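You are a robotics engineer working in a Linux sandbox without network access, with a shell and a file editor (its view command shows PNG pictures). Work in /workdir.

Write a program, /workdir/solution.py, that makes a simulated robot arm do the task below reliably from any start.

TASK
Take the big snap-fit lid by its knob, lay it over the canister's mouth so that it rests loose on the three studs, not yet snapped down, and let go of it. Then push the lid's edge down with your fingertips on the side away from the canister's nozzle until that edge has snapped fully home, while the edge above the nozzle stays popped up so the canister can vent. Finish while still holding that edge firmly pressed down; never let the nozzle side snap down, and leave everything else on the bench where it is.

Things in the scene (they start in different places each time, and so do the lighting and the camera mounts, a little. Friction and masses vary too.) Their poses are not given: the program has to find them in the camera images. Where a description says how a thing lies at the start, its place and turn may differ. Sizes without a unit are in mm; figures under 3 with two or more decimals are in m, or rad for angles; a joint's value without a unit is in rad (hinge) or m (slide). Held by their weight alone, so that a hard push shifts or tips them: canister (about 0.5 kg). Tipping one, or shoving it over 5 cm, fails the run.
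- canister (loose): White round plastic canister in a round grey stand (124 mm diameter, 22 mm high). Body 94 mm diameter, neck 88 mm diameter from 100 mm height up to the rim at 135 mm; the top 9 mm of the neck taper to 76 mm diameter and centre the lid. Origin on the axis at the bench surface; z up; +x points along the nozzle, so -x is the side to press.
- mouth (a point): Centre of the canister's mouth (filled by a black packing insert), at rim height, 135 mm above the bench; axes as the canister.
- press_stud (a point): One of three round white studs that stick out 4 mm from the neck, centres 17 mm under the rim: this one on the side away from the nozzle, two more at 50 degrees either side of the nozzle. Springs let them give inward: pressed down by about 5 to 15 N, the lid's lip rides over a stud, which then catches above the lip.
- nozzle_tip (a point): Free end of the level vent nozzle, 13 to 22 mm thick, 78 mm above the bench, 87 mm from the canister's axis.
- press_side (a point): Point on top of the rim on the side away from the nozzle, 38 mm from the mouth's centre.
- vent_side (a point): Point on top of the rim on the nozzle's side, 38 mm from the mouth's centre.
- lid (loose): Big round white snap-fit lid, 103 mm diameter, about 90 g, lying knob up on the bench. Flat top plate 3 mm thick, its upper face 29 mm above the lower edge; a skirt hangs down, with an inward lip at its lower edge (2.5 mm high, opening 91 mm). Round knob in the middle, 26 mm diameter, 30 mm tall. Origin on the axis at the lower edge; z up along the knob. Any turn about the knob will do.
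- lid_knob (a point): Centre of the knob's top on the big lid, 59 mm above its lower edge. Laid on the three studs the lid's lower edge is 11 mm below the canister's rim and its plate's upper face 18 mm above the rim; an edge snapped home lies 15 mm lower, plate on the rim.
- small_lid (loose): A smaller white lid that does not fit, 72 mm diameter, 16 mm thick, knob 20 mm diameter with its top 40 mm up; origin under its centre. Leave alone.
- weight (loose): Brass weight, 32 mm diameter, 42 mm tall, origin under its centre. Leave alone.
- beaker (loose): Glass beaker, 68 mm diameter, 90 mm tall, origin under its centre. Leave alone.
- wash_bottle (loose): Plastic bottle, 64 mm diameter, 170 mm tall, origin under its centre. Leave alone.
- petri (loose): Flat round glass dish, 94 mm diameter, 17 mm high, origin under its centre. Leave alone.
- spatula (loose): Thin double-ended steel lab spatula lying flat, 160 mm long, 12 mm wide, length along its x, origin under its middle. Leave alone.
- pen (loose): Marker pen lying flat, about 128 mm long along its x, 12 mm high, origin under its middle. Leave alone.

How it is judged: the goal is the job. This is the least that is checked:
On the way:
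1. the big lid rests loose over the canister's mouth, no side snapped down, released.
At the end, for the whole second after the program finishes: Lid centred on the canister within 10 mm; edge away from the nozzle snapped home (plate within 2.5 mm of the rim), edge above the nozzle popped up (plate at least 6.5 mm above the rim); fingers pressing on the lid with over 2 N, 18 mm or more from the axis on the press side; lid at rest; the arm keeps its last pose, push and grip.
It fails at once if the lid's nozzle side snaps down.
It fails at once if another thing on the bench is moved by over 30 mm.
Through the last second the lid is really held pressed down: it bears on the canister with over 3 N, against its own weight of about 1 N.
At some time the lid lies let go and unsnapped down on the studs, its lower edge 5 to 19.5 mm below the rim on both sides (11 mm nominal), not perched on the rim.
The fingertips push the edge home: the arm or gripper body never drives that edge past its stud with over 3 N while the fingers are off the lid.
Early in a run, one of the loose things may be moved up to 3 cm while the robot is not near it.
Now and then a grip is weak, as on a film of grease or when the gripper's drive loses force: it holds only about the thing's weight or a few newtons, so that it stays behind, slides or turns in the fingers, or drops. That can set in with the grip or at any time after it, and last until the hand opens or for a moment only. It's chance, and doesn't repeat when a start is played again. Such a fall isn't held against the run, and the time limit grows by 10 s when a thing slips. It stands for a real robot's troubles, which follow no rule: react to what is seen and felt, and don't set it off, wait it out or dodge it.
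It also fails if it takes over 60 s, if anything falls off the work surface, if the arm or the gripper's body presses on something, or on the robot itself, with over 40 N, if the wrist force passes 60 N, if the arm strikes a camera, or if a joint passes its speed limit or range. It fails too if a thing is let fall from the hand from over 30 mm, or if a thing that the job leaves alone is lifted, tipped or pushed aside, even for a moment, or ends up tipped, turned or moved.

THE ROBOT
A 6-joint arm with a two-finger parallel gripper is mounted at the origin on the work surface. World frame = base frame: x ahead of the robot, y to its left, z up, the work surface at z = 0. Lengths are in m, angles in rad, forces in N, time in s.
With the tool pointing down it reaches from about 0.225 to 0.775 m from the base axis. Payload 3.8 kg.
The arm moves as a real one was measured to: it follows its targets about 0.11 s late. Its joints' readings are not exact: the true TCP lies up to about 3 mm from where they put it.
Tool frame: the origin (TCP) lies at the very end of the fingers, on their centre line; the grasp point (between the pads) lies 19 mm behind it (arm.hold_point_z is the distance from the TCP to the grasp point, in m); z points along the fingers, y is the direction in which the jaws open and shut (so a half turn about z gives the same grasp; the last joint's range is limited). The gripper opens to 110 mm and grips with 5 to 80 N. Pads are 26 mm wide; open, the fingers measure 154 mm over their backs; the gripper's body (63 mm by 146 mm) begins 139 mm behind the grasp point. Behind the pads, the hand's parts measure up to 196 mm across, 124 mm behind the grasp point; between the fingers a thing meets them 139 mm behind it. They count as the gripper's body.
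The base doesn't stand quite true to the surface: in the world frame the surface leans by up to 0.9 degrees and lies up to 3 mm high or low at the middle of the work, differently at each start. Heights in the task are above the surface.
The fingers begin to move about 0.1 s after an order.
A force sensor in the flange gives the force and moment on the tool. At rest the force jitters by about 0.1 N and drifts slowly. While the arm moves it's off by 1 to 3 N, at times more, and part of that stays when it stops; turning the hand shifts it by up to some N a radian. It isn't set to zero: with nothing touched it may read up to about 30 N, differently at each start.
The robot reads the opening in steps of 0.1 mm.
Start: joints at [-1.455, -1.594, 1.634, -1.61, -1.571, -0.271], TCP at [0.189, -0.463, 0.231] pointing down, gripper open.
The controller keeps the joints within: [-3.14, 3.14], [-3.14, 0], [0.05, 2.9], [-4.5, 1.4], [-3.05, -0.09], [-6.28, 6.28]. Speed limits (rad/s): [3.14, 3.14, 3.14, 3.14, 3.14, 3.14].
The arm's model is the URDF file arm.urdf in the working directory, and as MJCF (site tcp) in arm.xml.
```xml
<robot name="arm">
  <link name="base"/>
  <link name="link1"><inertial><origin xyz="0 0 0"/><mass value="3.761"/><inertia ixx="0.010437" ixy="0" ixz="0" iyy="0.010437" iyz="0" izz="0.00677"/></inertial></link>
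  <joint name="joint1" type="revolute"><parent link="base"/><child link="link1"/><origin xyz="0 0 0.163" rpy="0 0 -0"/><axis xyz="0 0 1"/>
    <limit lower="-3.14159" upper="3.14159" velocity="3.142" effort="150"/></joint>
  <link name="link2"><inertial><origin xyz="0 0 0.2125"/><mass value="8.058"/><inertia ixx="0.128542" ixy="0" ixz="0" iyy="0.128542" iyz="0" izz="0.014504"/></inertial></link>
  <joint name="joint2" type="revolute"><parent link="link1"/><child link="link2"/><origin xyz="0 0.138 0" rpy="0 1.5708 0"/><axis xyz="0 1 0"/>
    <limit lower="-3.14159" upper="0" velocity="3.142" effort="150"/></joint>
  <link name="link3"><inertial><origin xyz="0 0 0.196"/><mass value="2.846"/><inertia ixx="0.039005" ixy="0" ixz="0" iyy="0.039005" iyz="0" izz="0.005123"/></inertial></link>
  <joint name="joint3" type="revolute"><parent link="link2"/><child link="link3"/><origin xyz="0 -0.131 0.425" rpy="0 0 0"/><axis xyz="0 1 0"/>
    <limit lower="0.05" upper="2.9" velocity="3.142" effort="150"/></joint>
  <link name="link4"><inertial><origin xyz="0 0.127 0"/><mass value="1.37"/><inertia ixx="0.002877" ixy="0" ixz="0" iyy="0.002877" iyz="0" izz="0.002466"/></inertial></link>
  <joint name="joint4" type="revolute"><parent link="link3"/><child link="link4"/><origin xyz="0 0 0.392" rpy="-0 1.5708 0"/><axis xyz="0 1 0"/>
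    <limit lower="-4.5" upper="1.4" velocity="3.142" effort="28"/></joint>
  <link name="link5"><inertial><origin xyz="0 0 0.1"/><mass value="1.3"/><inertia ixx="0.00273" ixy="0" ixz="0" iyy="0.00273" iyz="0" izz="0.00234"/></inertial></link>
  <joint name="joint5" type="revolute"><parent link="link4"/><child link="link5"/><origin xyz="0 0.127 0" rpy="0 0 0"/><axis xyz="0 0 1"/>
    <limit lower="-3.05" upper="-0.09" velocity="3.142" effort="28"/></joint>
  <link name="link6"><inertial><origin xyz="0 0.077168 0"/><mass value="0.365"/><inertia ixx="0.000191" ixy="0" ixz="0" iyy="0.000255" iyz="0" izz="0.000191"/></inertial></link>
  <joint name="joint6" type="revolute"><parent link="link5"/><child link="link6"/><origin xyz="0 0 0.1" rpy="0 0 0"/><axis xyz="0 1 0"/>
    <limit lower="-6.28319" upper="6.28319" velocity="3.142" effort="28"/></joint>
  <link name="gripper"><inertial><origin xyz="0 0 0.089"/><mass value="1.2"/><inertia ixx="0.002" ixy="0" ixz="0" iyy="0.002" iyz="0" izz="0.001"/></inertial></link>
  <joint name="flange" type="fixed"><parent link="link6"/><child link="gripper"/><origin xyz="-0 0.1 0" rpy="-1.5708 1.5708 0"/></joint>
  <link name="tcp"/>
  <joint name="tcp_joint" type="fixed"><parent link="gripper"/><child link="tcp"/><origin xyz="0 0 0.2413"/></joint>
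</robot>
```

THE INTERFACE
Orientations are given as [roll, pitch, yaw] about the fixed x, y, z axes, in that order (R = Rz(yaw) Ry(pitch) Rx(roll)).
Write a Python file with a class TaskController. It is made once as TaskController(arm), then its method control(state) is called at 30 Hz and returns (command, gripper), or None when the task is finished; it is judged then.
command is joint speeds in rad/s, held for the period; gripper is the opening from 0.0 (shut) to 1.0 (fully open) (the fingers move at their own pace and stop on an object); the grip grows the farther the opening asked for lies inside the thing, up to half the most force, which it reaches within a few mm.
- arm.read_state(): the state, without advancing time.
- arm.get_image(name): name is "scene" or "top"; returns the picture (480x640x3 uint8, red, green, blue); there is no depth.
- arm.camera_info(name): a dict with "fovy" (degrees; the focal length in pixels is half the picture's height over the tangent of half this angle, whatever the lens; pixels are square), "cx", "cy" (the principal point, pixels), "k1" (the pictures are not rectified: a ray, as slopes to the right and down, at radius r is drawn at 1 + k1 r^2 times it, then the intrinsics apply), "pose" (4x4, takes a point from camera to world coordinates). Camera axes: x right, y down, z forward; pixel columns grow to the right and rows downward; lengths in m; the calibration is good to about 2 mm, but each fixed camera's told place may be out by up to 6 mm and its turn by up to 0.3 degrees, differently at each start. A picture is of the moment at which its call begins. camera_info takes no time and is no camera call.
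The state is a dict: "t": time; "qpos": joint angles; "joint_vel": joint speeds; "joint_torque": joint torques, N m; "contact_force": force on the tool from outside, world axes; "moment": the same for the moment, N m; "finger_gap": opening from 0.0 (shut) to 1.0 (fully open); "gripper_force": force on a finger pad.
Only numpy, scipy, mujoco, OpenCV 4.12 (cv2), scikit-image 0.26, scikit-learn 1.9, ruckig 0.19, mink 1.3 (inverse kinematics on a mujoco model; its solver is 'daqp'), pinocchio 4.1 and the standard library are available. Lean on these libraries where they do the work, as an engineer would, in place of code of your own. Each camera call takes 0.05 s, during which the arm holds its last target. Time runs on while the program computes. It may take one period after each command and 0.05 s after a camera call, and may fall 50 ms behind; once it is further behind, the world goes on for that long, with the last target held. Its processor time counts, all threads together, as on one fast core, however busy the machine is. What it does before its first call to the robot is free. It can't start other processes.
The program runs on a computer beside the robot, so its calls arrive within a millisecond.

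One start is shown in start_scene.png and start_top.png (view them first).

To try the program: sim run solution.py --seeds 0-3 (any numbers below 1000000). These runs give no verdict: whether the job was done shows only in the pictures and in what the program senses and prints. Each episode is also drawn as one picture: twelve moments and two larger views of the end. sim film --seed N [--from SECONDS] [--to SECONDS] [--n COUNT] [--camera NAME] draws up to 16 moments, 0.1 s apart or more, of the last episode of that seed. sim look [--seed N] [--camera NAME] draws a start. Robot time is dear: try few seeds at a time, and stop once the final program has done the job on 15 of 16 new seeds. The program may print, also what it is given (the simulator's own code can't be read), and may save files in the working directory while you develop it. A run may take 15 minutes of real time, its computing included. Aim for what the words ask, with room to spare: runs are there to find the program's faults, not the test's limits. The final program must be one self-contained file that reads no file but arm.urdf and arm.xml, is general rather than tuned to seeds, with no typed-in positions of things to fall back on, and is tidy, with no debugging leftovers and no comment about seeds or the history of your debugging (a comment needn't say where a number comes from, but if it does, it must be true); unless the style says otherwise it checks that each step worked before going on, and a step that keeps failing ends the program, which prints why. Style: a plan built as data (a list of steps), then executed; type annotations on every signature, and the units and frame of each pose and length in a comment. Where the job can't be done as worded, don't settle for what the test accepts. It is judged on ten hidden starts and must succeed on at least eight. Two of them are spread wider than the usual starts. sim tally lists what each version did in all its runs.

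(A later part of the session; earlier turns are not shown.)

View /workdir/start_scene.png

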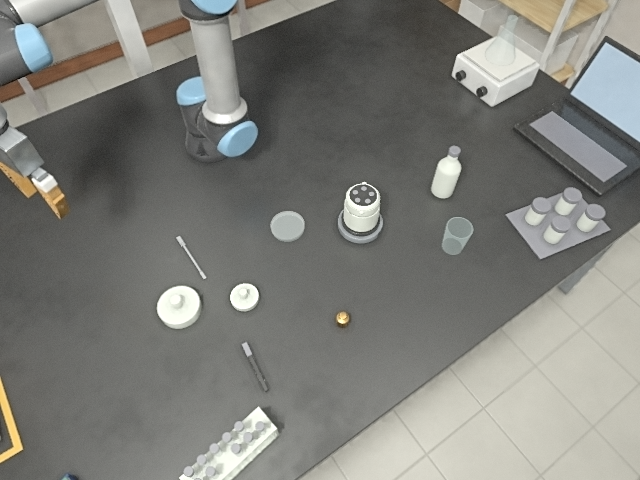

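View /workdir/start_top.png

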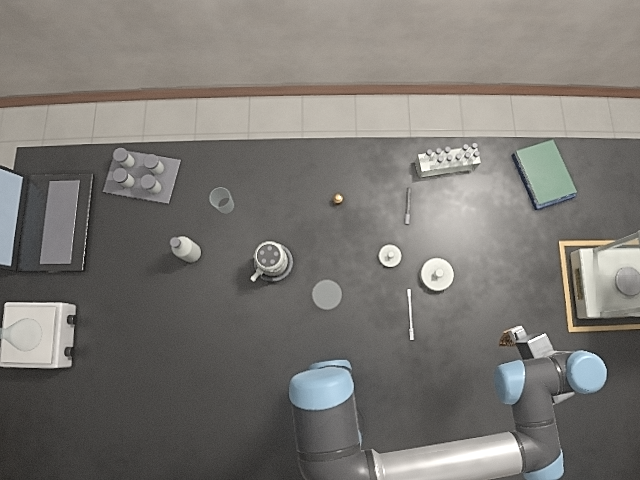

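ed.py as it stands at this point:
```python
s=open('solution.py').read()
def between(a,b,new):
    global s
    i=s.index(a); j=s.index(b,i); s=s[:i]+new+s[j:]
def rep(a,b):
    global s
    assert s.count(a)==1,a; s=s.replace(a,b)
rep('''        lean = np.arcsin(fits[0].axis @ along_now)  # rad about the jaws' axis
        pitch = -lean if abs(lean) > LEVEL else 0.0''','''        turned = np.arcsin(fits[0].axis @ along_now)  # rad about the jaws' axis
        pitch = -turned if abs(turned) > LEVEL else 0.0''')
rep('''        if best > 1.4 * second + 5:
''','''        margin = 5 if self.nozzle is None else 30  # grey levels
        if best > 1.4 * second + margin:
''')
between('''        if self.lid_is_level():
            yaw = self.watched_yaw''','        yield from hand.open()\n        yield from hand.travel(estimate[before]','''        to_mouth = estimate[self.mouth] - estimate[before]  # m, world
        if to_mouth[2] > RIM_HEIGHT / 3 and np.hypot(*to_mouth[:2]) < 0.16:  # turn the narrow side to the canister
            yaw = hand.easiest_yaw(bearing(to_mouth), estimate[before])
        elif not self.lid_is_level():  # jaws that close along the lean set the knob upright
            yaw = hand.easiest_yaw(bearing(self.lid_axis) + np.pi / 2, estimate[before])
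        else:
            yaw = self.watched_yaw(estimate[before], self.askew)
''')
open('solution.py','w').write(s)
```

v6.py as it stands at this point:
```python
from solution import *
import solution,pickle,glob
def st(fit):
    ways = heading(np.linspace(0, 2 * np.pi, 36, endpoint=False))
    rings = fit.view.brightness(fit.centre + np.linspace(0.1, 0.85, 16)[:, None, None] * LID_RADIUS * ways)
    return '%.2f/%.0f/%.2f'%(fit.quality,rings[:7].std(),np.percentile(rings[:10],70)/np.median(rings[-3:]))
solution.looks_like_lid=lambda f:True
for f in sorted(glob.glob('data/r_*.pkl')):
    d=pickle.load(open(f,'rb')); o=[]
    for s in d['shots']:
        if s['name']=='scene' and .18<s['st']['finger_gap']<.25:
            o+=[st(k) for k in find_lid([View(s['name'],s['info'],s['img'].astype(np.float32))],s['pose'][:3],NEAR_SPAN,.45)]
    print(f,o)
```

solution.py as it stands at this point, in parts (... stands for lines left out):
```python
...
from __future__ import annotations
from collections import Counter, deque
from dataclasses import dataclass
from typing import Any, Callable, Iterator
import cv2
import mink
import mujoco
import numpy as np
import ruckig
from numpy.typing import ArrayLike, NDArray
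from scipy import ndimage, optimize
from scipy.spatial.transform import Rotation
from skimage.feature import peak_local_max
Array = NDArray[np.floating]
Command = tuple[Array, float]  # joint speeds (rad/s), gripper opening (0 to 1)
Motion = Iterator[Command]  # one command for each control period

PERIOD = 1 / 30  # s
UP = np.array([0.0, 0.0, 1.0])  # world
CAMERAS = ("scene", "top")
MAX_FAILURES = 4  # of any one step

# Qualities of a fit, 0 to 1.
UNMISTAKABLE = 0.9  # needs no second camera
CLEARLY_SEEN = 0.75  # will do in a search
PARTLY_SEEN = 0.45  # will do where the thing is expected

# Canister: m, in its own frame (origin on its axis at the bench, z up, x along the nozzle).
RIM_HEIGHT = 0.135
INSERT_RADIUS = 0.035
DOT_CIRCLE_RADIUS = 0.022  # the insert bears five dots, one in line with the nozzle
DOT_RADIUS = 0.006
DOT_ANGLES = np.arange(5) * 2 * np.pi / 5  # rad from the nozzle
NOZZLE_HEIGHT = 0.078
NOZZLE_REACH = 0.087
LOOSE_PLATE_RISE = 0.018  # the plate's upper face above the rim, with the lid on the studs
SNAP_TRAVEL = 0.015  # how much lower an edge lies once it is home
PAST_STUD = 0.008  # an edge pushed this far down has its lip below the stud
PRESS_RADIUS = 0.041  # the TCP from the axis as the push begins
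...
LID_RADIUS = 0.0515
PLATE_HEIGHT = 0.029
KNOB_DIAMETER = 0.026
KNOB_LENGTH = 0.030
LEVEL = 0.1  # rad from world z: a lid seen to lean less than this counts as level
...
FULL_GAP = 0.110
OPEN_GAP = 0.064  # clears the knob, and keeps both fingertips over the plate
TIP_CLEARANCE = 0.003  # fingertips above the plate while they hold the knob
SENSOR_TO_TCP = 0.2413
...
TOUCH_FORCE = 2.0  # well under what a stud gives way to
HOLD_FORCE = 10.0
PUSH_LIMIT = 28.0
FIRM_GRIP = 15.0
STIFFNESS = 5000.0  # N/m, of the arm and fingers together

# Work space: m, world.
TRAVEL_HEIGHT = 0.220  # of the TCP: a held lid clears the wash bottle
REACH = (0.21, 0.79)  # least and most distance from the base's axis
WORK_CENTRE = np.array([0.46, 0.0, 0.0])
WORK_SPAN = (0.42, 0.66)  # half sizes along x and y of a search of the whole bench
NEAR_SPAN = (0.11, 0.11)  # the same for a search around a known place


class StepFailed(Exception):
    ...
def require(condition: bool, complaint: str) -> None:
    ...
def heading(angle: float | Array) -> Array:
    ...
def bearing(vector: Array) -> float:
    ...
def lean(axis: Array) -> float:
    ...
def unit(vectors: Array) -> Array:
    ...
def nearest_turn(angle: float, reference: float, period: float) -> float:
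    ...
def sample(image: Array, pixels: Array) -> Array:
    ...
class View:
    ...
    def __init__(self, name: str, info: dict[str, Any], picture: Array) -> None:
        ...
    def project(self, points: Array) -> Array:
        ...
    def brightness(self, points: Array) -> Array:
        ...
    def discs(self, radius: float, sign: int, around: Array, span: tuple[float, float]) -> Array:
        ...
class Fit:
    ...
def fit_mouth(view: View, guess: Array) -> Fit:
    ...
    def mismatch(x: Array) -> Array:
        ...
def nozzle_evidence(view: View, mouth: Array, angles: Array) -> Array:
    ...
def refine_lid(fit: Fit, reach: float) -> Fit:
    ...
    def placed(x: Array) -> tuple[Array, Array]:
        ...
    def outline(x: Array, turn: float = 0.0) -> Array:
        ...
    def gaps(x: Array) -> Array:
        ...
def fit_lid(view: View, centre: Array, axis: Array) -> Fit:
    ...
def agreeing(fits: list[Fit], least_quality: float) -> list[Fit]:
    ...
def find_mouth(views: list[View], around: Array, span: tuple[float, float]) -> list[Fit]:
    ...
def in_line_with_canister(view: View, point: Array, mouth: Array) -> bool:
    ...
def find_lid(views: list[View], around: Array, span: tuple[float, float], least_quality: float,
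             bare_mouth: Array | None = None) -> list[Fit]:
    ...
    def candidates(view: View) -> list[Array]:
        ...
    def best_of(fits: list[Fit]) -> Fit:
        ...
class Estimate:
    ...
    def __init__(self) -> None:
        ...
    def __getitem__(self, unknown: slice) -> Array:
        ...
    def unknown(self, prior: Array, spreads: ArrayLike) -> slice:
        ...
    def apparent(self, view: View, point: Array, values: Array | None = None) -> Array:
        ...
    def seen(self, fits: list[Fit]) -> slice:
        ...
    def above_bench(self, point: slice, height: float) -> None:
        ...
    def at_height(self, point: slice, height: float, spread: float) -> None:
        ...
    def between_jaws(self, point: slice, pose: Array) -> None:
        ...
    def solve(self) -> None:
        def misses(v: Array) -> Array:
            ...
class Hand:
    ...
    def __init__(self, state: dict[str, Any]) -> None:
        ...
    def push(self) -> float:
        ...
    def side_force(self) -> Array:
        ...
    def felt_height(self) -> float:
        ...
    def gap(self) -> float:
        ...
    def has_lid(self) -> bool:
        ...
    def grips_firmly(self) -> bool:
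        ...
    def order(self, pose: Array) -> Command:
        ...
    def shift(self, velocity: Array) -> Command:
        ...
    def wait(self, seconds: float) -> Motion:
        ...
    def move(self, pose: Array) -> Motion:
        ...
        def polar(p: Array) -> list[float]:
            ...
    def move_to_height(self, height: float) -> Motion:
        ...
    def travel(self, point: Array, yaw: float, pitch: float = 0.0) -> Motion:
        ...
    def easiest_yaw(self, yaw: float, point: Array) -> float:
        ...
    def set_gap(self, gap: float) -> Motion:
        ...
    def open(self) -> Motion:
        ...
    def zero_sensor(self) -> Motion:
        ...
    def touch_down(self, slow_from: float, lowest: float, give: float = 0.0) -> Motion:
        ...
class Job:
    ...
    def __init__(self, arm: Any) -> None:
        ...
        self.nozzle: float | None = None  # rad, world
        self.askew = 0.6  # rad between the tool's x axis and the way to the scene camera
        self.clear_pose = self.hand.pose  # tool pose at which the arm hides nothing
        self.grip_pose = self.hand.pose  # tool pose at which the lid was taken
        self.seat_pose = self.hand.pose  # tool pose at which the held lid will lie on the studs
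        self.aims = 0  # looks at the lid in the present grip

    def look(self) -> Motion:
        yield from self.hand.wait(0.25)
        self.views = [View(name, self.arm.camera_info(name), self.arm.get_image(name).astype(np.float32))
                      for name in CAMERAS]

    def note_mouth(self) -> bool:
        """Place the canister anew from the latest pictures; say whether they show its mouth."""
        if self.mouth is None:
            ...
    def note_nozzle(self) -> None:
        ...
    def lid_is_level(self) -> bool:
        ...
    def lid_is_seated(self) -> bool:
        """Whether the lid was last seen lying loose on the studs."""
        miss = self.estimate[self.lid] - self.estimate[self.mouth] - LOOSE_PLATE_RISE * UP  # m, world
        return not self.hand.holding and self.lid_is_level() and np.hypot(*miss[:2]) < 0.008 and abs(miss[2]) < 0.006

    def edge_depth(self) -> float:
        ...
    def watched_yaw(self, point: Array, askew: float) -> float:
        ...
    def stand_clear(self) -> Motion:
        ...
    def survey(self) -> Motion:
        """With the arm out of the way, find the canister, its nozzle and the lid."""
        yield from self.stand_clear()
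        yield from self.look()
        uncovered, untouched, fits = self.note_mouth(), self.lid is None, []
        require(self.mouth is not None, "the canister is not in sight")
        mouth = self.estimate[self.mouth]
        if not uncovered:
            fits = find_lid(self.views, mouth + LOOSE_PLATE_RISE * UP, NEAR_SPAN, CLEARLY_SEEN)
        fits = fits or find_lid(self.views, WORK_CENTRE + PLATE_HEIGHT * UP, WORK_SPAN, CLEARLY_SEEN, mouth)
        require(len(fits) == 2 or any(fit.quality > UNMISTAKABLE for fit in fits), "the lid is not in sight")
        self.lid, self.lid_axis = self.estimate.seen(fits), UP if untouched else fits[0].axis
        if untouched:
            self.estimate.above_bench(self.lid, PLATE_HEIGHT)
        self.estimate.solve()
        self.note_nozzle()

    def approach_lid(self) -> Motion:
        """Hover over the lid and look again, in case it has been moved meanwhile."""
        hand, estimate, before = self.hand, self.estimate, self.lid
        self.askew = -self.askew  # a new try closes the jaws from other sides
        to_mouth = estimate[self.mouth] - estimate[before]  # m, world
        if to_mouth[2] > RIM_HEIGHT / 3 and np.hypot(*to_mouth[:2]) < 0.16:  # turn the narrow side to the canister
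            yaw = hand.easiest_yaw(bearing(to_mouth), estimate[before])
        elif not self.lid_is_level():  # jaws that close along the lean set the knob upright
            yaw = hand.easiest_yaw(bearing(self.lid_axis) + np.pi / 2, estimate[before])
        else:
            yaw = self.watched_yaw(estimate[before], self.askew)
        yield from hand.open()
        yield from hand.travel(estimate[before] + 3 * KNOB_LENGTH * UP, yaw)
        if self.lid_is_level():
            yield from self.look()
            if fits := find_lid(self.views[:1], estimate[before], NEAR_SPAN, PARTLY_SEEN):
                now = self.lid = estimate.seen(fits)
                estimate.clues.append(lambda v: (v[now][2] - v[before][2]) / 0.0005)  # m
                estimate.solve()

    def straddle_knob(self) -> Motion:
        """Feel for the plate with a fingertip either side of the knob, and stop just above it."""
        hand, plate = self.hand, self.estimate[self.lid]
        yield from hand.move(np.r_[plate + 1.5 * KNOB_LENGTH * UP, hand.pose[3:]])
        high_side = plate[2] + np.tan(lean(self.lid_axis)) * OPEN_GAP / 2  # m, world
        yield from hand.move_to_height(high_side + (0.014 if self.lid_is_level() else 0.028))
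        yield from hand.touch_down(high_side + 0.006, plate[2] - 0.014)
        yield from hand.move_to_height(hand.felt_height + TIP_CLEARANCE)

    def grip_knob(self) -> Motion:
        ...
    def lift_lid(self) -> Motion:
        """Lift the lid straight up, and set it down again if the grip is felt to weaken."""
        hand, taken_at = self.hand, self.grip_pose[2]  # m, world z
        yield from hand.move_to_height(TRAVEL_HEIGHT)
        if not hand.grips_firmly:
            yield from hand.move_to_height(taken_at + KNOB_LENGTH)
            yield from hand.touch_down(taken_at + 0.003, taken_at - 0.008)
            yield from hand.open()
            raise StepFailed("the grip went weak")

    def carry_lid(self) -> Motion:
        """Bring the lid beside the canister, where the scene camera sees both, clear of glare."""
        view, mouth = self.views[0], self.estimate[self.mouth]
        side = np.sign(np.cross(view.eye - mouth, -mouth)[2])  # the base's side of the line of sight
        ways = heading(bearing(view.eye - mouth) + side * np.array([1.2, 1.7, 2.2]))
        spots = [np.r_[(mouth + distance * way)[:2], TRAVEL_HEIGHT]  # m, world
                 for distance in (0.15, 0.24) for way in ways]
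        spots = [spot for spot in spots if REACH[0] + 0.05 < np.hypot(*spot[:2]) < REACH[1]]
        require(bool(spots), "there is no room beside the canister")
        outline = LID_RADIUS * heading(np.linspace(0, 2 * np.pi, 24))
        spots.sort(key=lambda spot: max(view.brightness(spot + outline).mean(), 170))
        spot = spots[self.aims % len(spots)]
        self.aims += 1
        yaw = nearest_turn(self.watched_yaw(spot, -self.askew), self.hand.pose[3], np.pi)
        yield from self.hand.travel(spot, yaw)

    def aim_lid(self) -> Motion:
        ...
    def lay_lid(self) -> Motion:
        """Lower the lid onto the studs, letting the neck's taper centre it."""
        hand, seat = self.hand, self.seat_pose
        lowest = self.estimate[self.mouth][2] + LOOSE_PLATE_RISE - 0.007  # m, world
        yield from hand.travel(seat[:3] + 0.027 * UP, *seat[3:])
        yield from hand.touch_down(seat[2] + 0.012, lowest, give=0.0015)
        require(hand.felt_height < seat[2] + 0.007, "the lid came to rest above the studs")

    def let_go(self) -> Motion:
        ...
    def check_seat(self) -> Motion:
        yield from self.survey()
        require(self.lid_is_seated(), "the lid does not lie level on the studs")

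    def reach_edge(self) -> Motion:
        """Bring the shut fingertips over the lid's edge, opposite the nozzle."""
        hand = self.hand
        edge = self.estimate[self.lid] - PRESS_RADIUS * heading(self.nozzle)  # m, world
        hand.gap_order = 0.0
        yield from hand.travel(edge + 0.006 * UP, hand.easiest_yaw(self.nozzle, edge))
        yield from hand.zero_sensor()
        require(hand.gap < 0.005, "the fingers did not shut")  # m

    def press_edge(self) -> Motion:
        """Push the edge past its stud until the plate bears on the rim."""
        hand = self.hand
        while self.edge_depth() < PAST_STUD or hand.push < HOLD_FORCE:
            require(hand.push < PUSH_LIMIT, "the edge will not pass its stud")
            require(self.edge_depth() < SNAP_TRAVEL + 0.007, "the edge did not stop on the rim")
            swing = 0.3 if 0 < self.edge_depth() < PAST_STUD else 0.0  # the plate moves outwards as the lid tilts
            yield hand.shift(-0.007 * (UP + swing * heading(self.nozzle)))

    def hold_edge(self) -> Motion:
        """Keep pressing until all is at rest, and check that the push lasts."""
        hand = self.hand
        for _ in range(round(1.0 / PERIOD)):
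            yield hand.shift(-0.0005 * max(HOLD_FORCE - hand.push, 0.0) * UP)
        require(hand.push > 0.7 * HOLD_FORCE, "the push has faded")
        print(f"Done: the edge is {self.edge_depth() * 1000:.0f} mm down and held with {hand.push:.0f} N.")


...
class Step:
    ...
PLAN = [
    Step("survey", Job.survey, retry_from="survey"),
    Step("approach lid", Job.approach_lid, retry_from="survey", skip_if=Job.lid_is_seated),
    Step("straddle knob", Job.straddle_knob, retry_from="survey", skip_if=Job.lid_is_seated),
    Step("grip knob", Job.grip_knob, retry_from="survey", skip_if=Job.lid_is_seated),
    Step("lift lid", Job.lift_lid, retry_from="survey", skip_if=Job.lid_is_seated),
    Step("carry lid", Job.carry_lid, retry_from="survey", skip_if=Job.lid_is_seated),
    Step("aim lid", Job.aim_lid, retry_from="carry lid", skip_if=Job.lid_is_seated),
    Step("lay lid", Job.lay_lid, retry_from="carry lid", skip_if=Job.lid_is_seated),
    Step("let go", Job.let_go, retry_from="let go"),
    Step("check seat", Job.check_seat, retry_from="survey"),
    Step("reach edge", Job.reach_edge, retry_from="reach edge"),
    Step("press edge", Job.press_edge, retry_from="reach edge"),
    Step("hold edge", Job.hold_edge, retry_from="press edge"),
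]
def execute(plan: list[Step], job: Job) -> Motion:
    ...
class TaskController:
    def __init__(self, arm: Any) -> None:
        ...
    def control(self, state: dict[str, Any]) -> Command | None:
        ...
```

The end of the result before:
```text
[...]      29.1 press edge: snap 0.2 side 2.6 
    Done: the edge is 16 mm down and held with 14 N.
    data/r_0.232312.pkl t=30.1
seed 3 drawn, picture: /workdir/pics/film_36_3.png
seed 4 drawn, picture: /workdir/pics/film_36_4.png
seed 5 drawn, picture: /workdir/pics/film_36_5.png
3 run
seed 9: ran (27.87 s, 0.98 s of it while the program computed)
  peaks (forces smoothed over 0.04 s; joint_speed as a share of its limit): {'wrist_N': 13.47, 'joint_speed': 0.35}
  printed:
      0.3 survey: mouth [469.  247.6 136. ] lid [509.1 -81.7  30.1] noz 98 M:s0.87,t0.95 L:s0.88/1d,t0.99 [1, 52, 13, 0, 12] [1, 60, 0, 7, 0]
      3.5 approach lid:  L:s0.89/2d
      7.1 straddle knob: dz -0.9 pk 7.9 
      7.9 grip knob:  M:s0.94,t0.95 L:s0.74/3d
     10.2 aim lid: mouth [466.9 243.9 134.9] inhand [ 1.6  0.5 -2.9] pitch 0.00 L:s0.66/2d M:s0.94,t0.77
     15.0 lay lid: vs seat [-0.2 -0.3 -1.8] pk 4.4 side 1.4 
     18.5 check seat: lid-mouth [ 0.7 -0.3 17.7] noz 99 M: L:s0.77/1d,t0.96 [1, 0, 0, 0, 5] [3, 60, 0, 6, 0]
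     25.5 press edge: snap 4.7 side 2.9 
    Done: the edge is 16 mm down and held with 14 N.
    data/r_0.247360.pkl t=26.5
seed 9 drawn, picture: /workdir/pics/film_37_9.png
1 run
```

```bash
cd /workdir; cat solution.py devtail.py > dev.py; sim run dev.py --seeds 10-11
cat > fin.py <<'E'
import sys,pickle,re
from solution import *
# per run: lid as laid (ideal loose overlay) and the end (ideal pressed overlay)
t=[]; Z=4
for arg in sys.argv[1:]:
    f,noz=arg.split(':'); n=heading(np.radians(float(noz)))
    d=pickle.load(open('data/r_%s.pkl'%f,'rb')); S=[s for s in d['shots'] if s['name']=='scene']
    V=[View(s['name'],s['info'],s['img'].astype(np.float32)) for s in S]
    ms=[max((fit_mouth(v,c) for c in v.discs(INSERT_RADIUS,-1,WORK_CENTRE+RIM_HEIGHT*UP,WORK_SPAN)),key=lambda k:k.quality) for v in V[:-2]]
    m=[k for k in ms if k.quality>.53][-1].centre
    for s,v,ln in((S[-2],V[-2],0),(S[-1],V[-1],12.5)):
        q=v.project(m).round()
        im=cv2.resize(cv2.getRectSubPix(s['img'],(84,76),(q[0]-.5,q[1]-.5)),None,fx=Z,fy=Z,interpolation=cv2.INTER_CUBIC)
        R=Rotation.from_rotvec(np.radians(ln)*np.cross(n,UP)); a=heading(np.linspace(0,6.283,36)); ax=R.apply(UP)
        o=m+UP*(((-0.038*n)@ax-0.026)/ax[2] if ln else -0.011)
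        for r,z,c in((.0515,.029,(255,0,0)),(.013,.059,(0,200,0))):
            for e in v.project(o+R.apply(r*a[::1 if r>.02 else 3]+z*UP)): cv2.circle(im,tuple(((e-q+[42.5,38.5])*Z-.5).round().astype(int).tolist()),1,c,-1)
        t.append(im)
while len(t)%4: t.append(t[0]*0)
cv2.imwrite('v.png',np.vstack([np.hstack(t[i:i+4]) for i in range(0,len(t),4)])[...,::-1])
E
python3 fin.py 0.224241:30 0.236159:212 0.232312:284 0.247360:99 0.274036:236 0.220201:193
```

View /workdir/v.png

```text
seed 10: ran (26.83 s, 0.72 s of it while the program computed)
  peaks (forces smoothed over 0.04 s; joint_speed as a share of its limit): {'wrist_N': 12.81, 'joint_speed': 0.36}
  printed:
      0.3 survey: mouth [568.8 115.3 134.8] lid [ 568.4 -338.    28.3] noz 235 M:t0.94 L:s0.98/2d,t1.00 [6, 0, 1, 0, 20] [1, 0, 2, 60, 0]
      2.9 approach lid:  L:s0.97/2d
      6.3 straddle knob: dz -0.4 pk 6.3 
      7.1 grip knob:  M:t0.94 L:s0.81/3d
      9.6 aim lid: mouth [553.8 121.4 134.7] inhand [ 0.6  0.3 -2.9] pitch 0.00 L:s0.76/0d M:t0.94
     14.1 lay lid: vs seat [-0.2  0.3  1.2] pk 4.2 side 1.8 
     17.3 check seat: lid-mouth [ 1.  -0.2 21.9] noz 235 M: L:s0.69/2d,t0.96 [1, 0, 0, 0, 0] [9, 0, 15, 60, 0]
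     24.5 press edge: snap 3.0 side 2.6 
    Done: the edge is 14 mm down and held with 13 N.
    data/r_0.274036.pkl t=25.5
seed 11: ran (27.02 s, 0.51 s of it while the program computed)
  peaks (forces smoothed over 0.04 s; joint_speed as a share of its limit): {'wrist_N': 13.02, 'joint_speed': 0.58}
  printed:
      0.3 survey: mouth [604.9 158.2 133.4] lid [454.7 -19.5  28.5] noz 193 M:s0.96,t0.94 L:s0.97/0d,t1.00 [3, 2, 9, 60, 9] [0, 0, 1, 56, 1]
      3.4 approach lid:  L:s0.91/0d
      7.1 straddle knob: dz -2.2 pk 9.3 
      7.8 grip knob:  M:s0.95,t0.93 L:s0.72/3d
     10.1 aim lid: mouth [609.3 159.2 131.5] inhand [ 0.7  0.2 -3. ] pitch 0.00 L:s0.76/1d M:s0.96,t0.94
     14.6 lay lid: vs seat [ 0.2 -0.2 -0.1] pk 4.1 side 1.8 
     17.9 check seat: lid-mouth [ 0.1 -0.2 18.3] noz 193 M: L:s0.81/0d,t0.99 [4, 2, 0, 34, 9] [0, 0, 0, 58, 0]
     24.7 press edge: snap 4.2 side 2.9 
    Done: the edge is 15 mm down and held with 12 N.
    data/r_0.220201.pkl t=25.7
seed 10 drawn, picture: /workdir/pics/film_39_10.png
seed 11 drawn, picture: /workdir/pics/film_39_11.png
2 run
```

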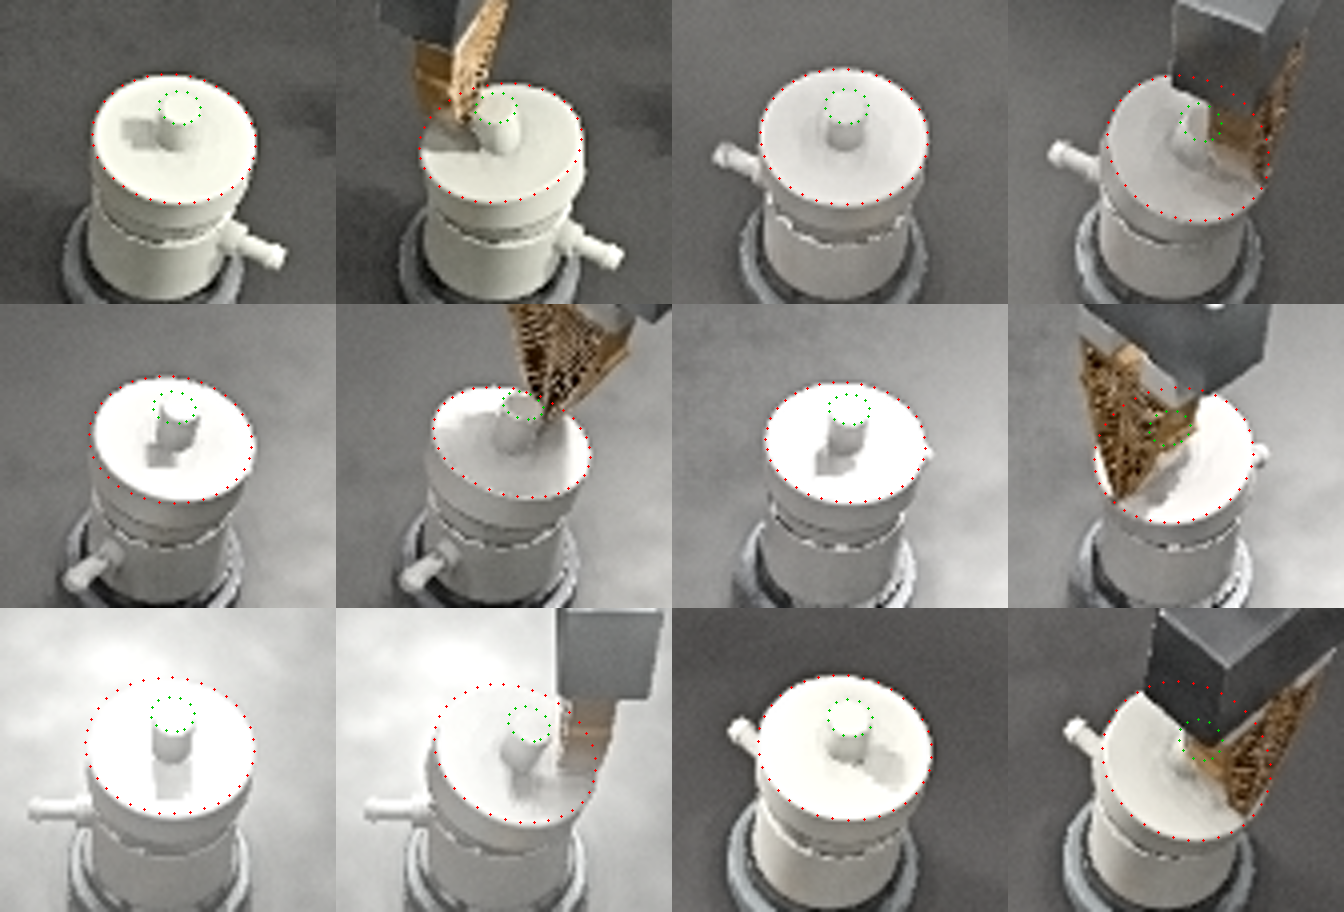

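```bash
cd /workdir; cat edlib.py - > ed.py <<'E'
rep('''        return not self.hand.holding and self.lid_is_level() and np.hypot(*miss[:2]) < 0.008 and abs(miss[2]) < 0.006''',
'''        return not self.hand.holding and self.lid_is_level() and np.linalg.norm(miss) < 0.009  # m''')
rep('''    def look(self) -> Motion:
''','''    def look(self) -> Motion:
        """Let the arm come to rest, then take a picture with each camera."""
''')
rep('''        uncovered, untouched, fits = self.note_mouth(), self.lid is None, []
        require(self.mouth is not None, "the canister is not in sight")
        mouth = self.estimate[self.mouth]
        if not uncovered:
            fits = find_lid(self.views, mouth + LOOSE_PLATE_RISE * UP, NEAR_SPAN, CLEARLY_SEEN)
''','''        uncovered = self.note_mouth()
        require(self.mouth is not None, "the canister is not in sight")
        mouth = self.estimate[self.mouth]  # m, world
        fits = [] if uncovered else find_lid(self.views, mouth + LOOSE_PLATE_RISE * UP, NEAR_SPAN, CLEARLY_SEEN)
''')
rep('''        self.lid, self.lid_axis = self.estimate.seen(fits), UP if untouched else fits[0].axis
        if untouched:
            self.estimate.above_bench(self.lid, PLATE_HEIGHT)
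''','''        untouched = self.lid is None
        self.lid = self.estimate.seen(fits)
        if untouched:
            self.estimate.above_bench(self.lid, PLATE_HEIGHT)
        else:  # it may have fallen onto something
            self.lid_axis = fits[0].axis
''')
rep('hand, plate = self.hand, self.estimate[self.lid]\n','hand, plate = self.hand, self.estimate[self.lid]  # m, world\n')
rep('(0.014 if self.lid_is_level() else 0.028))\n','(0.014 if self.lid_is_level() else 0.028))  # m, world z\n')
rep('plate[2] - 0.014)\n','plate[2] - 0.014)  # m, world z\n')
rep('taken_at - 0.008)\n','taken_at - HEIGHT_MARGIN)  # m, world z\n')
rep('TRAVEL_HEIGHT = 0.220','HEIGHT_MARGIN = 0.007  # how far from its expected z a contact may lie\nTRAVEL_HEIGHT = 0.220')
rep('LOOSE_PLATE_RISE - 0.007  # m, world','LOOSE_PLATE_RISE - HEIGHT_MARGIN  # m, world z')
rep('seat[:3] + 0.027 * UP, *seat[3:])','seat[:3] + 0.027 * UP, *seat[3:])  # m, world: room for a late slip')
rep('seat[2] + 0.012, lowest, give=0.0015)','seat[2] + 0.012, lowest, give=0.0015)  # m, world z: slow from the rim on')
rep('seat[2] + 0.007,','seat[2] + HEIGHT_MARGIN,')
rep('SNAP_TRAVEL + 0.007','SNAP_TRAVEL + HEIGHT_MARGIN')
rep('hand.easiest_yaw(self.nozzle, edge))\n','hand.easiest_yaw(self.nozzle, edge))  # m, world\n')
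rep('(UP + swing * heading(self.nozzle)))\n','(UP + swing * heading(self.nozzle)))  # m/s, world\n')
rep('0.0) * UP)\n        require(hand.push > 0.7','0.0) * UP)  # m/s for each N lacking\n        require(hand.push > 0.7')
rep('view, mouth = self.views[0], self.estimate[self.mouth]\n','view, mouth = self.views[0], self.estimate[self.mouth]  # m, world\n')
rep('.mean(), 170))\n','.mean(), 170))  # glare is brighter than this\n')
rep('''        if to_mouth[2] > RIM_HEIGHT / 3 and np.hypot(*to_mouth[:2]) < 0.16:  # turn the narrow side to the canister
''','''        beside_canister = to_mouth[2] > RIM_HEIGHT / 3 and np.hypot(*to_mouth[:2]) < 0.16  # m
        if beside_canister:  # turn the hand's narrow side to it
''')
rep('''        yaw = nearest_turn(self.watched_yaw(spot''','''        # Seeing the lid with the hand turned tells its offset in the jaws from the camera's error.
        yaw = nearest_turn(self.watched_yaw(spot''')
rep('''"the lid does not lie level on the studs")
''','''"the lid does not lie level on the studs")
        offset = 1000 * (self.estimate[self.lid] - self.estimate[self.mouth])  # mm, world
        print(f"The lid lies loose: its plate is {offset[2]:.1f} mm above the rim, {np.hypot(*offset[:2]):.1f} mm "
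              f"off centre and {np.degrees(lean(self.lid_axis)):.0f} degrees from level.")
''')
rep('# Qualities of a fit','\n# Qualities of a fit') if '\n\n# Qualities' not in s else None
open('solution.py','w').write(s)
E
python3 ed.py; sed -n '1,/^class Job/p' solution.py | sed -n '1,115p;/^def refine_lid/,$p'; awk 'length>120' solution.py; python3 -m pyflakes solution.py 2>&1 | head -3; python3 -c "import solution"
```

```text
"""Lay the snap-fit lid on the canister, then press home only the edge away from the nozzle.

Units are m, rad, N and s. "World" is the robot's base frame. A tool pose is
[x, y, z, yaw, pitch]: the TCP (m, world), the heading of the tool's x axis (rad
about world z), and the lean about the jaws' axis (rad; 0 points straight down).

The cameras' told poses are too coarse to set the lid on the neck, so they are
corrected from where the lid is seen and felt while it is in the hand.
The steps of the job are listed in PLAN, near the end of the file.
"""
from __future__ import annotations

from collections import Counter, deque
from dataclasses import dataclass
from typing import Any, Callable, Iterator

import cv2
import mink
import mujoco
import numpy as np
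import ruckig
from numpy.typing import ArrayLike, NDArray
from scipy import ndimage, optimize
from scipy.spatial.transform import Rotation
from skimage.feature import peak_local_max

Array = NDArray[np.floating]
Command = tuple[Array, float]  # joint speeds (rad/s), gripper opening (0 to 1)
Motion = Iterator[Command]  # one command for each control period

PERIOD = 1 / 30  # s
UP = np.array([0.0, 0.0, 1.0])  # world
CAMERAS = ("scene", "top")
MAX_FAILURES = 4  # of any one step

# Qualities of a fit, 0 to 1.
UNMISTAKABLE = 0.9  # needs no second camera
CLEARLY_SEEN = 0.75  # will do in a search
PARTLY_SEEN = 0.45  # will do where the thing is expected

# Canister: m, in its own frame (origin on its axis at the bench, z up, x along the nozzle).
RIM_HEIGHT = 0.135
INSERT_RADIUS = 0.035
DOT_CIRCLE_RADIUS = 0.022  # the insert bears five dots, one in line with the nozzle
DOT_RADIUS = 0.006
DOT_ANGLES = np.arange(5) * 2 * np.pi / 5  # rad from the nozzle
NOZZLE_HEIGHT = 0.078
NOZZLE_REACH = 0.087
LOOSE_PLATE_RISE = 0.018  # the plate's upper face above the rim, with the lid on the studs
SNAP_TRAVEL = 0.015  # how much lower an edge lies once it is home
PAST_STUD = 0.008  # an edge pushed this far down has its lip below the stud
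PRESS_RADIUS = 0.041  # the TCP from the axis as the push begins

# Lid: m, in its own frame (origin on its axis at the lower edge, z along the knob).
LID_RADIUS = 0.0515
PLATE_HEIGHT = 0.029
KNOB_DIAMETER = 0.026
KNOB_LENGTH = 0.030
LEVEL = 0.1  # rad from world z: a lid seen to lean less than this counts as level

# Hand: m, tool frame.
FULL_GAP = 0.110
OPEN_GAP = 0.064  # clears the knob, and keeps both fingertips over the plate
TIP_CLEARANCE = 0.003  # fingertips above the plate while they hold the knob
SENSOR_TO_TCP = 0.2413

# Forces: N.
TOUCH_FORCE = 2.0  # well under what a stud gives way to
HOLD_FORCE = 10.0
PUSH_LIMIT = 28.0
FIRM_GRIP = 15.0
STIFFNESS = 5000.0  # N/m, of the arm and fingers together

# Work space: m, world.
HEIGHT_MARGIN = 0.007  # how far from its expected z a contact may lie
TRAVEL_HEIGHT = 0.220  # of the TCP: a held lid clears the wash bottle
REACH = (0.21, 0.79)  # least and most distance from the base's axis
WORK_CENTRE = np.array([0.46, 0.0, 0.0])
WORK_SPAN = (0.42, 0.66)  # half sizes along x and y of a search of the whole bench
NEAR_SPAN = (0.11, 0.11)  # the same for a search around a known place


class StepFailed(Exception):
    """A step's check did not pass; the message says why."""


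def require(condition: bool, complaint: str) -> None:
    if not condition:
        raise StepFailed(complaint)


def heading(angle: float | Array) -> Array:
    """Level unit vector(s), world, `angle` rad from the x axis."""
    return np.stack([np.cos(angle), np.sin(angle), np.zeros_like(angle)], axis=-1)


def bearing(vector: Array) -> float:
    """Angle (rad) of a world vector about z."""
    return float(np.arctan2(vector[1], vector[0]))


def lean(axis: Array) -> float:
    """Angle (rad) of a unit world vector from z."""
    return float(np.arccos(axis[2]))


def unit(vectors: Array) -> Array:
    return vectors / (np.linalg.norm(vectors, axis=-1, keepdims=True) + 1e-12)


def nearest_turn(angle: float, reference: float, period: float) -> float:
    """`angle` plus the whole number of periods that brings it nearest to `reference` (all rad)."""
    return angle + period * round((reference - angle) / period)


def refine_lid(fit: Fit, reach: float) -> Fit:
    """Pull the lid's outline onto the picture's edges within about `reach` px of it."""
    view, sight = fit.view, fit.view.eye - fit.centre
    around = np.linspace(0, 2 * np.pi, 72, endpoint=False)
    slant = sight - (sight @ fit.axis) * fit.axis
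    skirt = np.maximum(heading(around) @ slant, 0) * PLATE_HEIGHT * view.focal / (sight @ sight)  # px in sight
    # A wide skirt shows an upper and a lower edge; a narrow one blurs into a single edge, anywhere across it.
    marks = []  # angle (rad), drop below the plate (m), slack (px), inner and outer end of the search (px)
    for angle, width in zip(around, skirt):
        if width > 3.5:
            marks += [(angle, 0, 0, -4, width / 2), (angle, PLATE_HEIGHT, 0, -width / 2, 4)]
        else:
            marks += [(angle, PLATE_HEIGHT / 2 * (width > 0), width / 2, -4, 4)]
    angles, drops, slack, inner, outer = np.transpose(marks)
    lean_spread = 0.1 if view.name == "scene" else 0.02  # rad: only the slanting view shows the lean well

    def placed(x: Array) -> tuple[Array, Array]:
        """Centre and axis for x: shift (m) and added lean (rad) along world x and y."""
        return fit.centre + [x[0], x[1], 0], unit(fit.axis + [x[2], x[3], 0])

    def outline(x: Array, turn: float = 0.0) -> Array:
        centre, axis = placed(x)
        outward = heading(angles + turn)
        outward = unit(outward - np.outer(outward @ axis, axis))
        return view.project(centre + LID_RADIUS * outward - np.outer(drops, axis))

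    drawn = outline(np.zeros(4))
    normals = unit(outline(np.zeros(4), 0.01) - drawn) @ [[0, 1], [-1, 0]]
    steps = np.linspace(-4, 4, 81)  # px outwards
    profiles = sample(view.grey, drawn[:, None] + steps[:, None] * normals[:, None])
    fall = -10 * ndimage.gaussian_filter1d(profiles, 5, axis=1, order=1, mode="nearest")  # grey levels/px
    sharpness = np.maximum(fall, -0.5 * fall)
    sharpness *= sharpness == ndimage.maximum_filter1d(sharpness, 3, axis=1)
    sharpness *= (inner[:, None] < steps) * (steps < outer[:, None]) * np.exp(-0.5 * (steps / reach) ** 2)
    edges = drawn + steps[sharpness.argmax(axis=1), None] * normals
    weights = np.clip(sharpness.max(axis=1) / 12, 0, 1) * (sample(view.orange, drawn) < 45)

    def gaps(x: Array) -> Array:
        across = np.sum((outline(x) - edges) * normals, axis=1)  # px
        return across - np.clip(across, -slack, slack)

    best = optimize.least_squares(lambda x: np.r_[gaps(x) * weights, x[2:] / lean_spread], np.zeros(4), loss="soft_l1",
                                  f_scale=0.3, x_scale=[1e-3, 1e-3, 0.03, 0.03], ftol=1e-3, max_nfev=10).x
    return Fit(view, *placed(best), float(np.mean(weights * (np.abs(gaps(best)) < 0.5))))


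def fit_lid(view: View, centre: Array, axis: Array) -> Fit:
    """Fit the lid, starting from a guess at its plate's centre (m, world) and its axis."""
    fit = Fit(view, centre, axis, 0.0)
    for reach in (3.0, 2.0, 1.5, 1.5):
        fit = refine_lid(fit, reach)
    return fit


def agreeing(fits: list[Fit], least_quality: float) -> list[Fit]:
    """The best fit, if it is good enough, and the other camera's fit of the same thing, if it has one."""
    chosen: dict[str, Fit] = {}
    for fit in sorted(fits, key=lambda fit: -fit.quality):
        same_thing = all(np.linalg.norm(fit.centre - other.centre) < 0.04 for other in chosen.values())  # m
        if same_thing and fit.quality > least_quality * (0.8 if chosen else 1.0):
            chosen.setdefault(fit.view.name, fit)
    return [chosen[name] for name in CAMERAS if name in chosen]


def find_mouth(views: list[View], around: Array, span: tuple[float, float]) -> list[Fit]:
    """The canister's mouth, at the height of `around` and within `span` of it (m, world)."""
    return agreeing([fit_mouth(view, centre) for view in views
                     for centre in view.discs(INSERT_RADIUS, -1, around, span)], CLEARLY_SEEN)


def in_line_with_canister(view: View, point: Array, mouth: Array) -> bool:
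    """Whether the line of sight to `point` runs through the canister under `mouth` (m, world)."""
    core = mouth - np.outer(np.linspace(0, RIM_HEIGHT, 8), UP)  # m, world: along its axis
    return np.linalg.norm(np.cross(core - view.eye, unit(point - view.eye)), axis=1).min() < INSERT_RADIUS


def find_lid(views: list[View], around: Array, span: tuple[float, float], least_quality: float,
             bare_mouth: Array | None = None) -> list[Fit]:
    """The big lid's plate, at about the height of `around` and within `span` of it (m, world).

    The first view is the slanting one, which decides how the lid leans. A canister
    under `bare_mouth` (m, world) is passed over, as its outline is much like the lid's.
    """
    def candidates(view: View) -> list[Array]:
        return [centre for centre in view.discs(LID_RADIUS, 1, around, span)
                if bare_mouth is None or not in_line_with_canister(view, centre, bare_mouth)]

    def best_of(fits: list[Fit]) -> Fit:
        return max(fits, key=lambda fit: fit.quality, default=Fit(views[0], around, UP, 0.0))

    centres = candidates(views[0])
    fits = [fit_lid(views[0], centre, UP) for centre in centres]
    best = best_of(fits)
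    if best.quality < least_quality + 0.15 or lean(best.axis) > LEVEL:
        axes = unit(UP + 0.35 * heading(np.arange(6) * np.pi / 3))
        leaning = [fit_lid(views[0], centre, axis) for centre in centres[:3] for axis in axes]
        to_beat = best.quality + (0.05 if lean(best.axis) < LEVEL else 0.0)
        fits += [fit for fit in leaning if fit.quality > to_beat]
        best = best_of(fits)
    axis = best.axis if best.quality > least_quality and lean(best.axis) > LEVEL else UP
    fits += [fit_lid(view, centre, axis) for view in views[1:] for centre in candidates(view)]
    return agreeing(fits, least_quality)


# ---------------------------------------------------------------- Estimating


class Estimate:
    """Least-squares estimate of the cameras' errors, the bench's plane and the points seen or felt.

    An unknown is a slice of `values`; points are in m, world. A clue maps `values`
    to misses, in standard deviations.
    """

    def __init__(self) -> None:
        self.values, self.priors, self.spreads = np.zeros(0), np.zeros(0), np.zeros(0)
        self.clues: list[Callable[[Array], ArrayLike]] = []
        # Shift (m) and turn (rad) of each camera, world axes.
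        self.cameras = {name: self.unknown(np.zeros(6), [0.003] * 3 + [0.0025] * 3) for name in CAMERAS}
        # Height at WORK_CENTRE (m, world), slopes along x and y.
        self.bench = self.unknown(np.zeros(3), [0.0025, 0.008, 0.008])

    def __getitem__(self, unknown: slice) -> Array:
        return self.values[unknown]

    def unknown(self, prior: Array, spreads: ArrayLike) -> slice:
        first = len(self.values)
        self.values, self.priors = np.r_[self.values, prior], np.r_[self.priors, prior]
        self.spreads = np.r_[self.spreads, spreads]
        return slice(first, len(self.values))

    def apparent(self, view: View, point: Array, values: Array | None = None) -> Array:
        """Where the camera's told calibration puts a true point."""
        error = (self.values if values is None else values)[self.cameras[view.name]]
        return point + error[:3] + np.cross(error[3:], point - view.eye)

    def seen(self, fits: list[Fit]) -> slice:
        """A new point, on the line of sight of each fit."""
        point = self.unknown(fits[0].centre, np.ones(3))
        sights = [(fit.view, fit.view.project(fit.centre)) for fit in fits]
        self.clues.append(lambda v: np.concatenate(
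            [view.project(self.apparent(view, v[point], v)) - pixel for view, pixel in sights]) / 0.25)  # px
        return point

    def above_bench(self, point: slice, height: float) -> None:
        """Note that the point lies `height` m above the bench."""
        self.clues.append(
            lambda v: (v[point][2] - height - v[self.bench] @ [1, *(v[point] - WORK_CENTRE)[:2]]) / 0.0005)

    def at_height(self, point: slice, height: float, spread: float) -> None:
        """Note that the point's z is `height`, give or take `spread` (m, world)."""
        self.clues.append(lambda v: (v[point][2] - height) / spread)

    def between_jaws(self, point: slice, pose: Array) -> None:
        """Note that the point lies midway between the jaws at a tool pose, give or take 1 mm."""
        across = heading(pose[3] + np.pi / 2)
        self.clues.append(lambda v: (v[point] - pose[:3]) @ across / 0.001)

    def solve(self) -> None:
        def misses(v: Array) -> Array:
            return np.hstack([(v - self.priors) / self.spreads, *(clue(v) for clue in self.clues)])

        self.values = optimize.least_squares(misses, self.values, max_nfev=2).x


# ---------------------------------------------------------------- Moving


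class Hand:
    """Steers the tool and reads its senses."""

    def __init__(self, state: dict[str, Any]) -> None:
        self.state = state
        model = mujoco.MjModel.from_xml_path("arm.xml")
        self.joints = mink.Configuration(model, np.array(state["qpos"]))  # the arm's target
        self.task = mink.FrameTask("tcp", "site", position_cost=1.0, orientation_cost=0.3)
        speeds = {model.joint(i).name: 2.7 for i in range(model.njnt)}  # rad/s
        self.limits = [mink.ConfigurationLimit(model), mink.VelocityLimit(model, speeds)]
        start = self.joints.get_transform_frame_to_world("tcp", "site").as_matrix()
        self.pose = np.r_[start[:3, 3], bearing(start[:3, 0]), 0.0]  # the tool pose last ordered
        self.gap_order = FULL_GAP  # m between the pads
        self.force_zero = np.array(state["contact_force"])
        self.moment_zero = np.array(state["moment"])
        self.holding = False  # whether the lid ought to be in the fingers

    @property
    def push(self) -> float:
        """How hard the tool pushes down, since the sensor was last zeroed (N)."""
        return self.state["contact_force"][2] - self.force_zero[2]

    @property
    def side_force(self) -> Array:
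        """Level force on the fingertips (N, world), from the moment, which is the steadier reading."""
        return np.cross(UP, self.state["moment"] - self.moment_zero) / SENSOR_TO_TCP

    @property
    def felt_height(self) -> float:
        """The TCP's z (m, world), allowing for how arm and fingers give under the push."""
        return self.pose[2] + self.push / STIFFNESS

    @property
    def gap(self) -> float:
        """Distance between the pads (m)."""
        return self.state["finger_gap"] * FULL_GAP

    @property
    def has_lid(self) -> bool:
        return self.holding and self.gap > KNOB_DIAMETER / 2

    @property
    def grips_firmly(self) -> bool:
        return self.state["gripper_force"] > FIRM_GRIP

    def order(self, pose: Array) -> Command:
        """The command that takes the arm's target to a tool pose in one period."""
        require(self.has_lid or not self.holding, "the lid slipped out of the fingers")
        turn = mink.SO3.from_rpy_radians(np.pi, pose[4], pose[3])
        self.task.set_target(mink.SE3.from_rotation_and_translation(turn, pose[:3]))
        before = self.joints.q
        for _ in range(2):
            speeds = mink.solve_ik(self.joints, [self.task], PERIOD / 2, "daqp", damping=1e-6, limits=self.limits)
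            self.joints.integrate_inplace(speeds, PERIOD / 2)
        self.pose = pose
        return (self.joints.q - before) / PERIOD, self.gap_order / FULL_GAP

    def shift(self, velocity: Array) -> Command:
        """One period at `velocity` (m/s, world)."""
        return self.order(self.pose + np.r_[velocity * PERIOD, 0.0, 0.0])

    def wait(self, seconds: float) -> Motion:
        for _ in range(round(seconds / PERIOD)):
            yield self.order(self.pose)

    def move(self, pose: Array) -> Motion:
        """Go to a tool pose on an arc about the base."""
        def polar(p: Array) -> list[float]:
            """Distance from the base's axis (m), bearing (rad), height (m), wrist turn and pitch (rad)."""
            return [np.hypot(*p[:2]), bearing(p), p[2], p[3] - bearing(p), p[4]]

        require(REACH[0] < np.hypot(*pose[:2]) < REACH[1], "the place is out of reach")
        request, path = ruckig.InputParameter(5), ruckig.Trajectory(5)
        request.current_position, request.target_position = np.round([polar(self.pose), polar(pose)], 6)
        request.max_velocity = [0.35, 1.1, 0.35, 2.0, 1.0]
        request.max_acceleration = [1.0, 2.2, 1.0, 6.0, 3.0]
        request.max_jerk = [8.0, 15.0, 8.0, 40.0, 20.0]
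        ruckig.Ruckig(5).calculate(request, path)
        for t in np.arange(PERIOD, path.duration + PERIOD, PERIOD):
            reach, angle, height, wrist, pitch = path.at_time(min(t, path.duration))[0]
            yield self.order(np.r_[reach * heading(angle) + height * UP, wrist + angle, pitch])

    def move_to_height(self, height: float) -> Motion:
        """Go straight up or down to `height` (m, world)."""
        yield from self.move(np.r_[self.pose[:2], height, self.pose[3:]])

    def travel(self, point: Array, yaw: float, pitch: float = 0.0) -> Motion:
        """Go up, across above everything, and down to `point` (m, world; angles as in a tool pose)."""
        yield from self.move_to_height(max(self.pose[2], TRAVEL_HEIGHT))
        yield from self.move(np.r_[point[:2], max(point[2], TRAVEL_HEIGHT), yaw, pitch])
        yield from self.move_to_height(point[2])

    def easiest_yaw(self, yaw: float, point: Array) -> float:
        """`yaw` (rad, world) or a half turn from it, whichever turns the wrist least on the way to `point`."""
        return nearest_turn(yaw, self.pose[3] - bearing(self.pose) + bearing(point), np.pi)

    def set_gap(self, gap: float) -> Motion:
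        """Order a distance between the pads (m) and wait until the fingers stand still."""
        self.gap_order = gap
        yield from self.wait(0.25)
        for _ in range(round(2.0 / PERIOD)):
            before = self.gap
            yield self.order(self.pose)
            if abs(self.gap - before) < 0.00015:
                return

    def open(self) -> Motion:
        self.holding = False
        if self.gap_order < OPEN_GAP:
            yield from self.set_gap(OPEN_GAP)
        self.gap_order = OPEN_GAP

    def zero_sensor(self) -> Motion:
        yield from self.wait(0.3)
        readings = []
        for command in self.wait(0.15):
            yield command
            readings.append([self.state["contact_force"], self.state["moment"]])
        self.force_zero, self.moment_zero = np.mean(readings, axis=0)

    def touch_down(self, slow_from: float, lowest: float, give: float = 0.0) -> Motion:
        """Sink until resting lightly on something, giving way sideways by `give` m/s for each N.

        `slow_from` and `lowest` are heights of the TCP (m, world).
        """
        yield from self.zero_sensor()
        recent: deque[float] = deque([0.0], maxlen=8)
        for _ in range(round(10.0 / PERIOD)):
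            recent.append(self.push)
            if min(recent) > 0.75 * TOUCH_FORCE:
                return
            require(self.pose[2] > lowest, "nothing was felt at the expected height")
            speed = (0.020 if self.pose[2] > slow_from else 0.008) * np.clip(2 - 2 * self.push / TOUCH_FORCE, 0, 1)
            yield self.shift(give * self.side_force - speed * UP)
        raise StepFailed("the touch did not settle")


# ---------------------------------------------------------------- The job


class Job:
```

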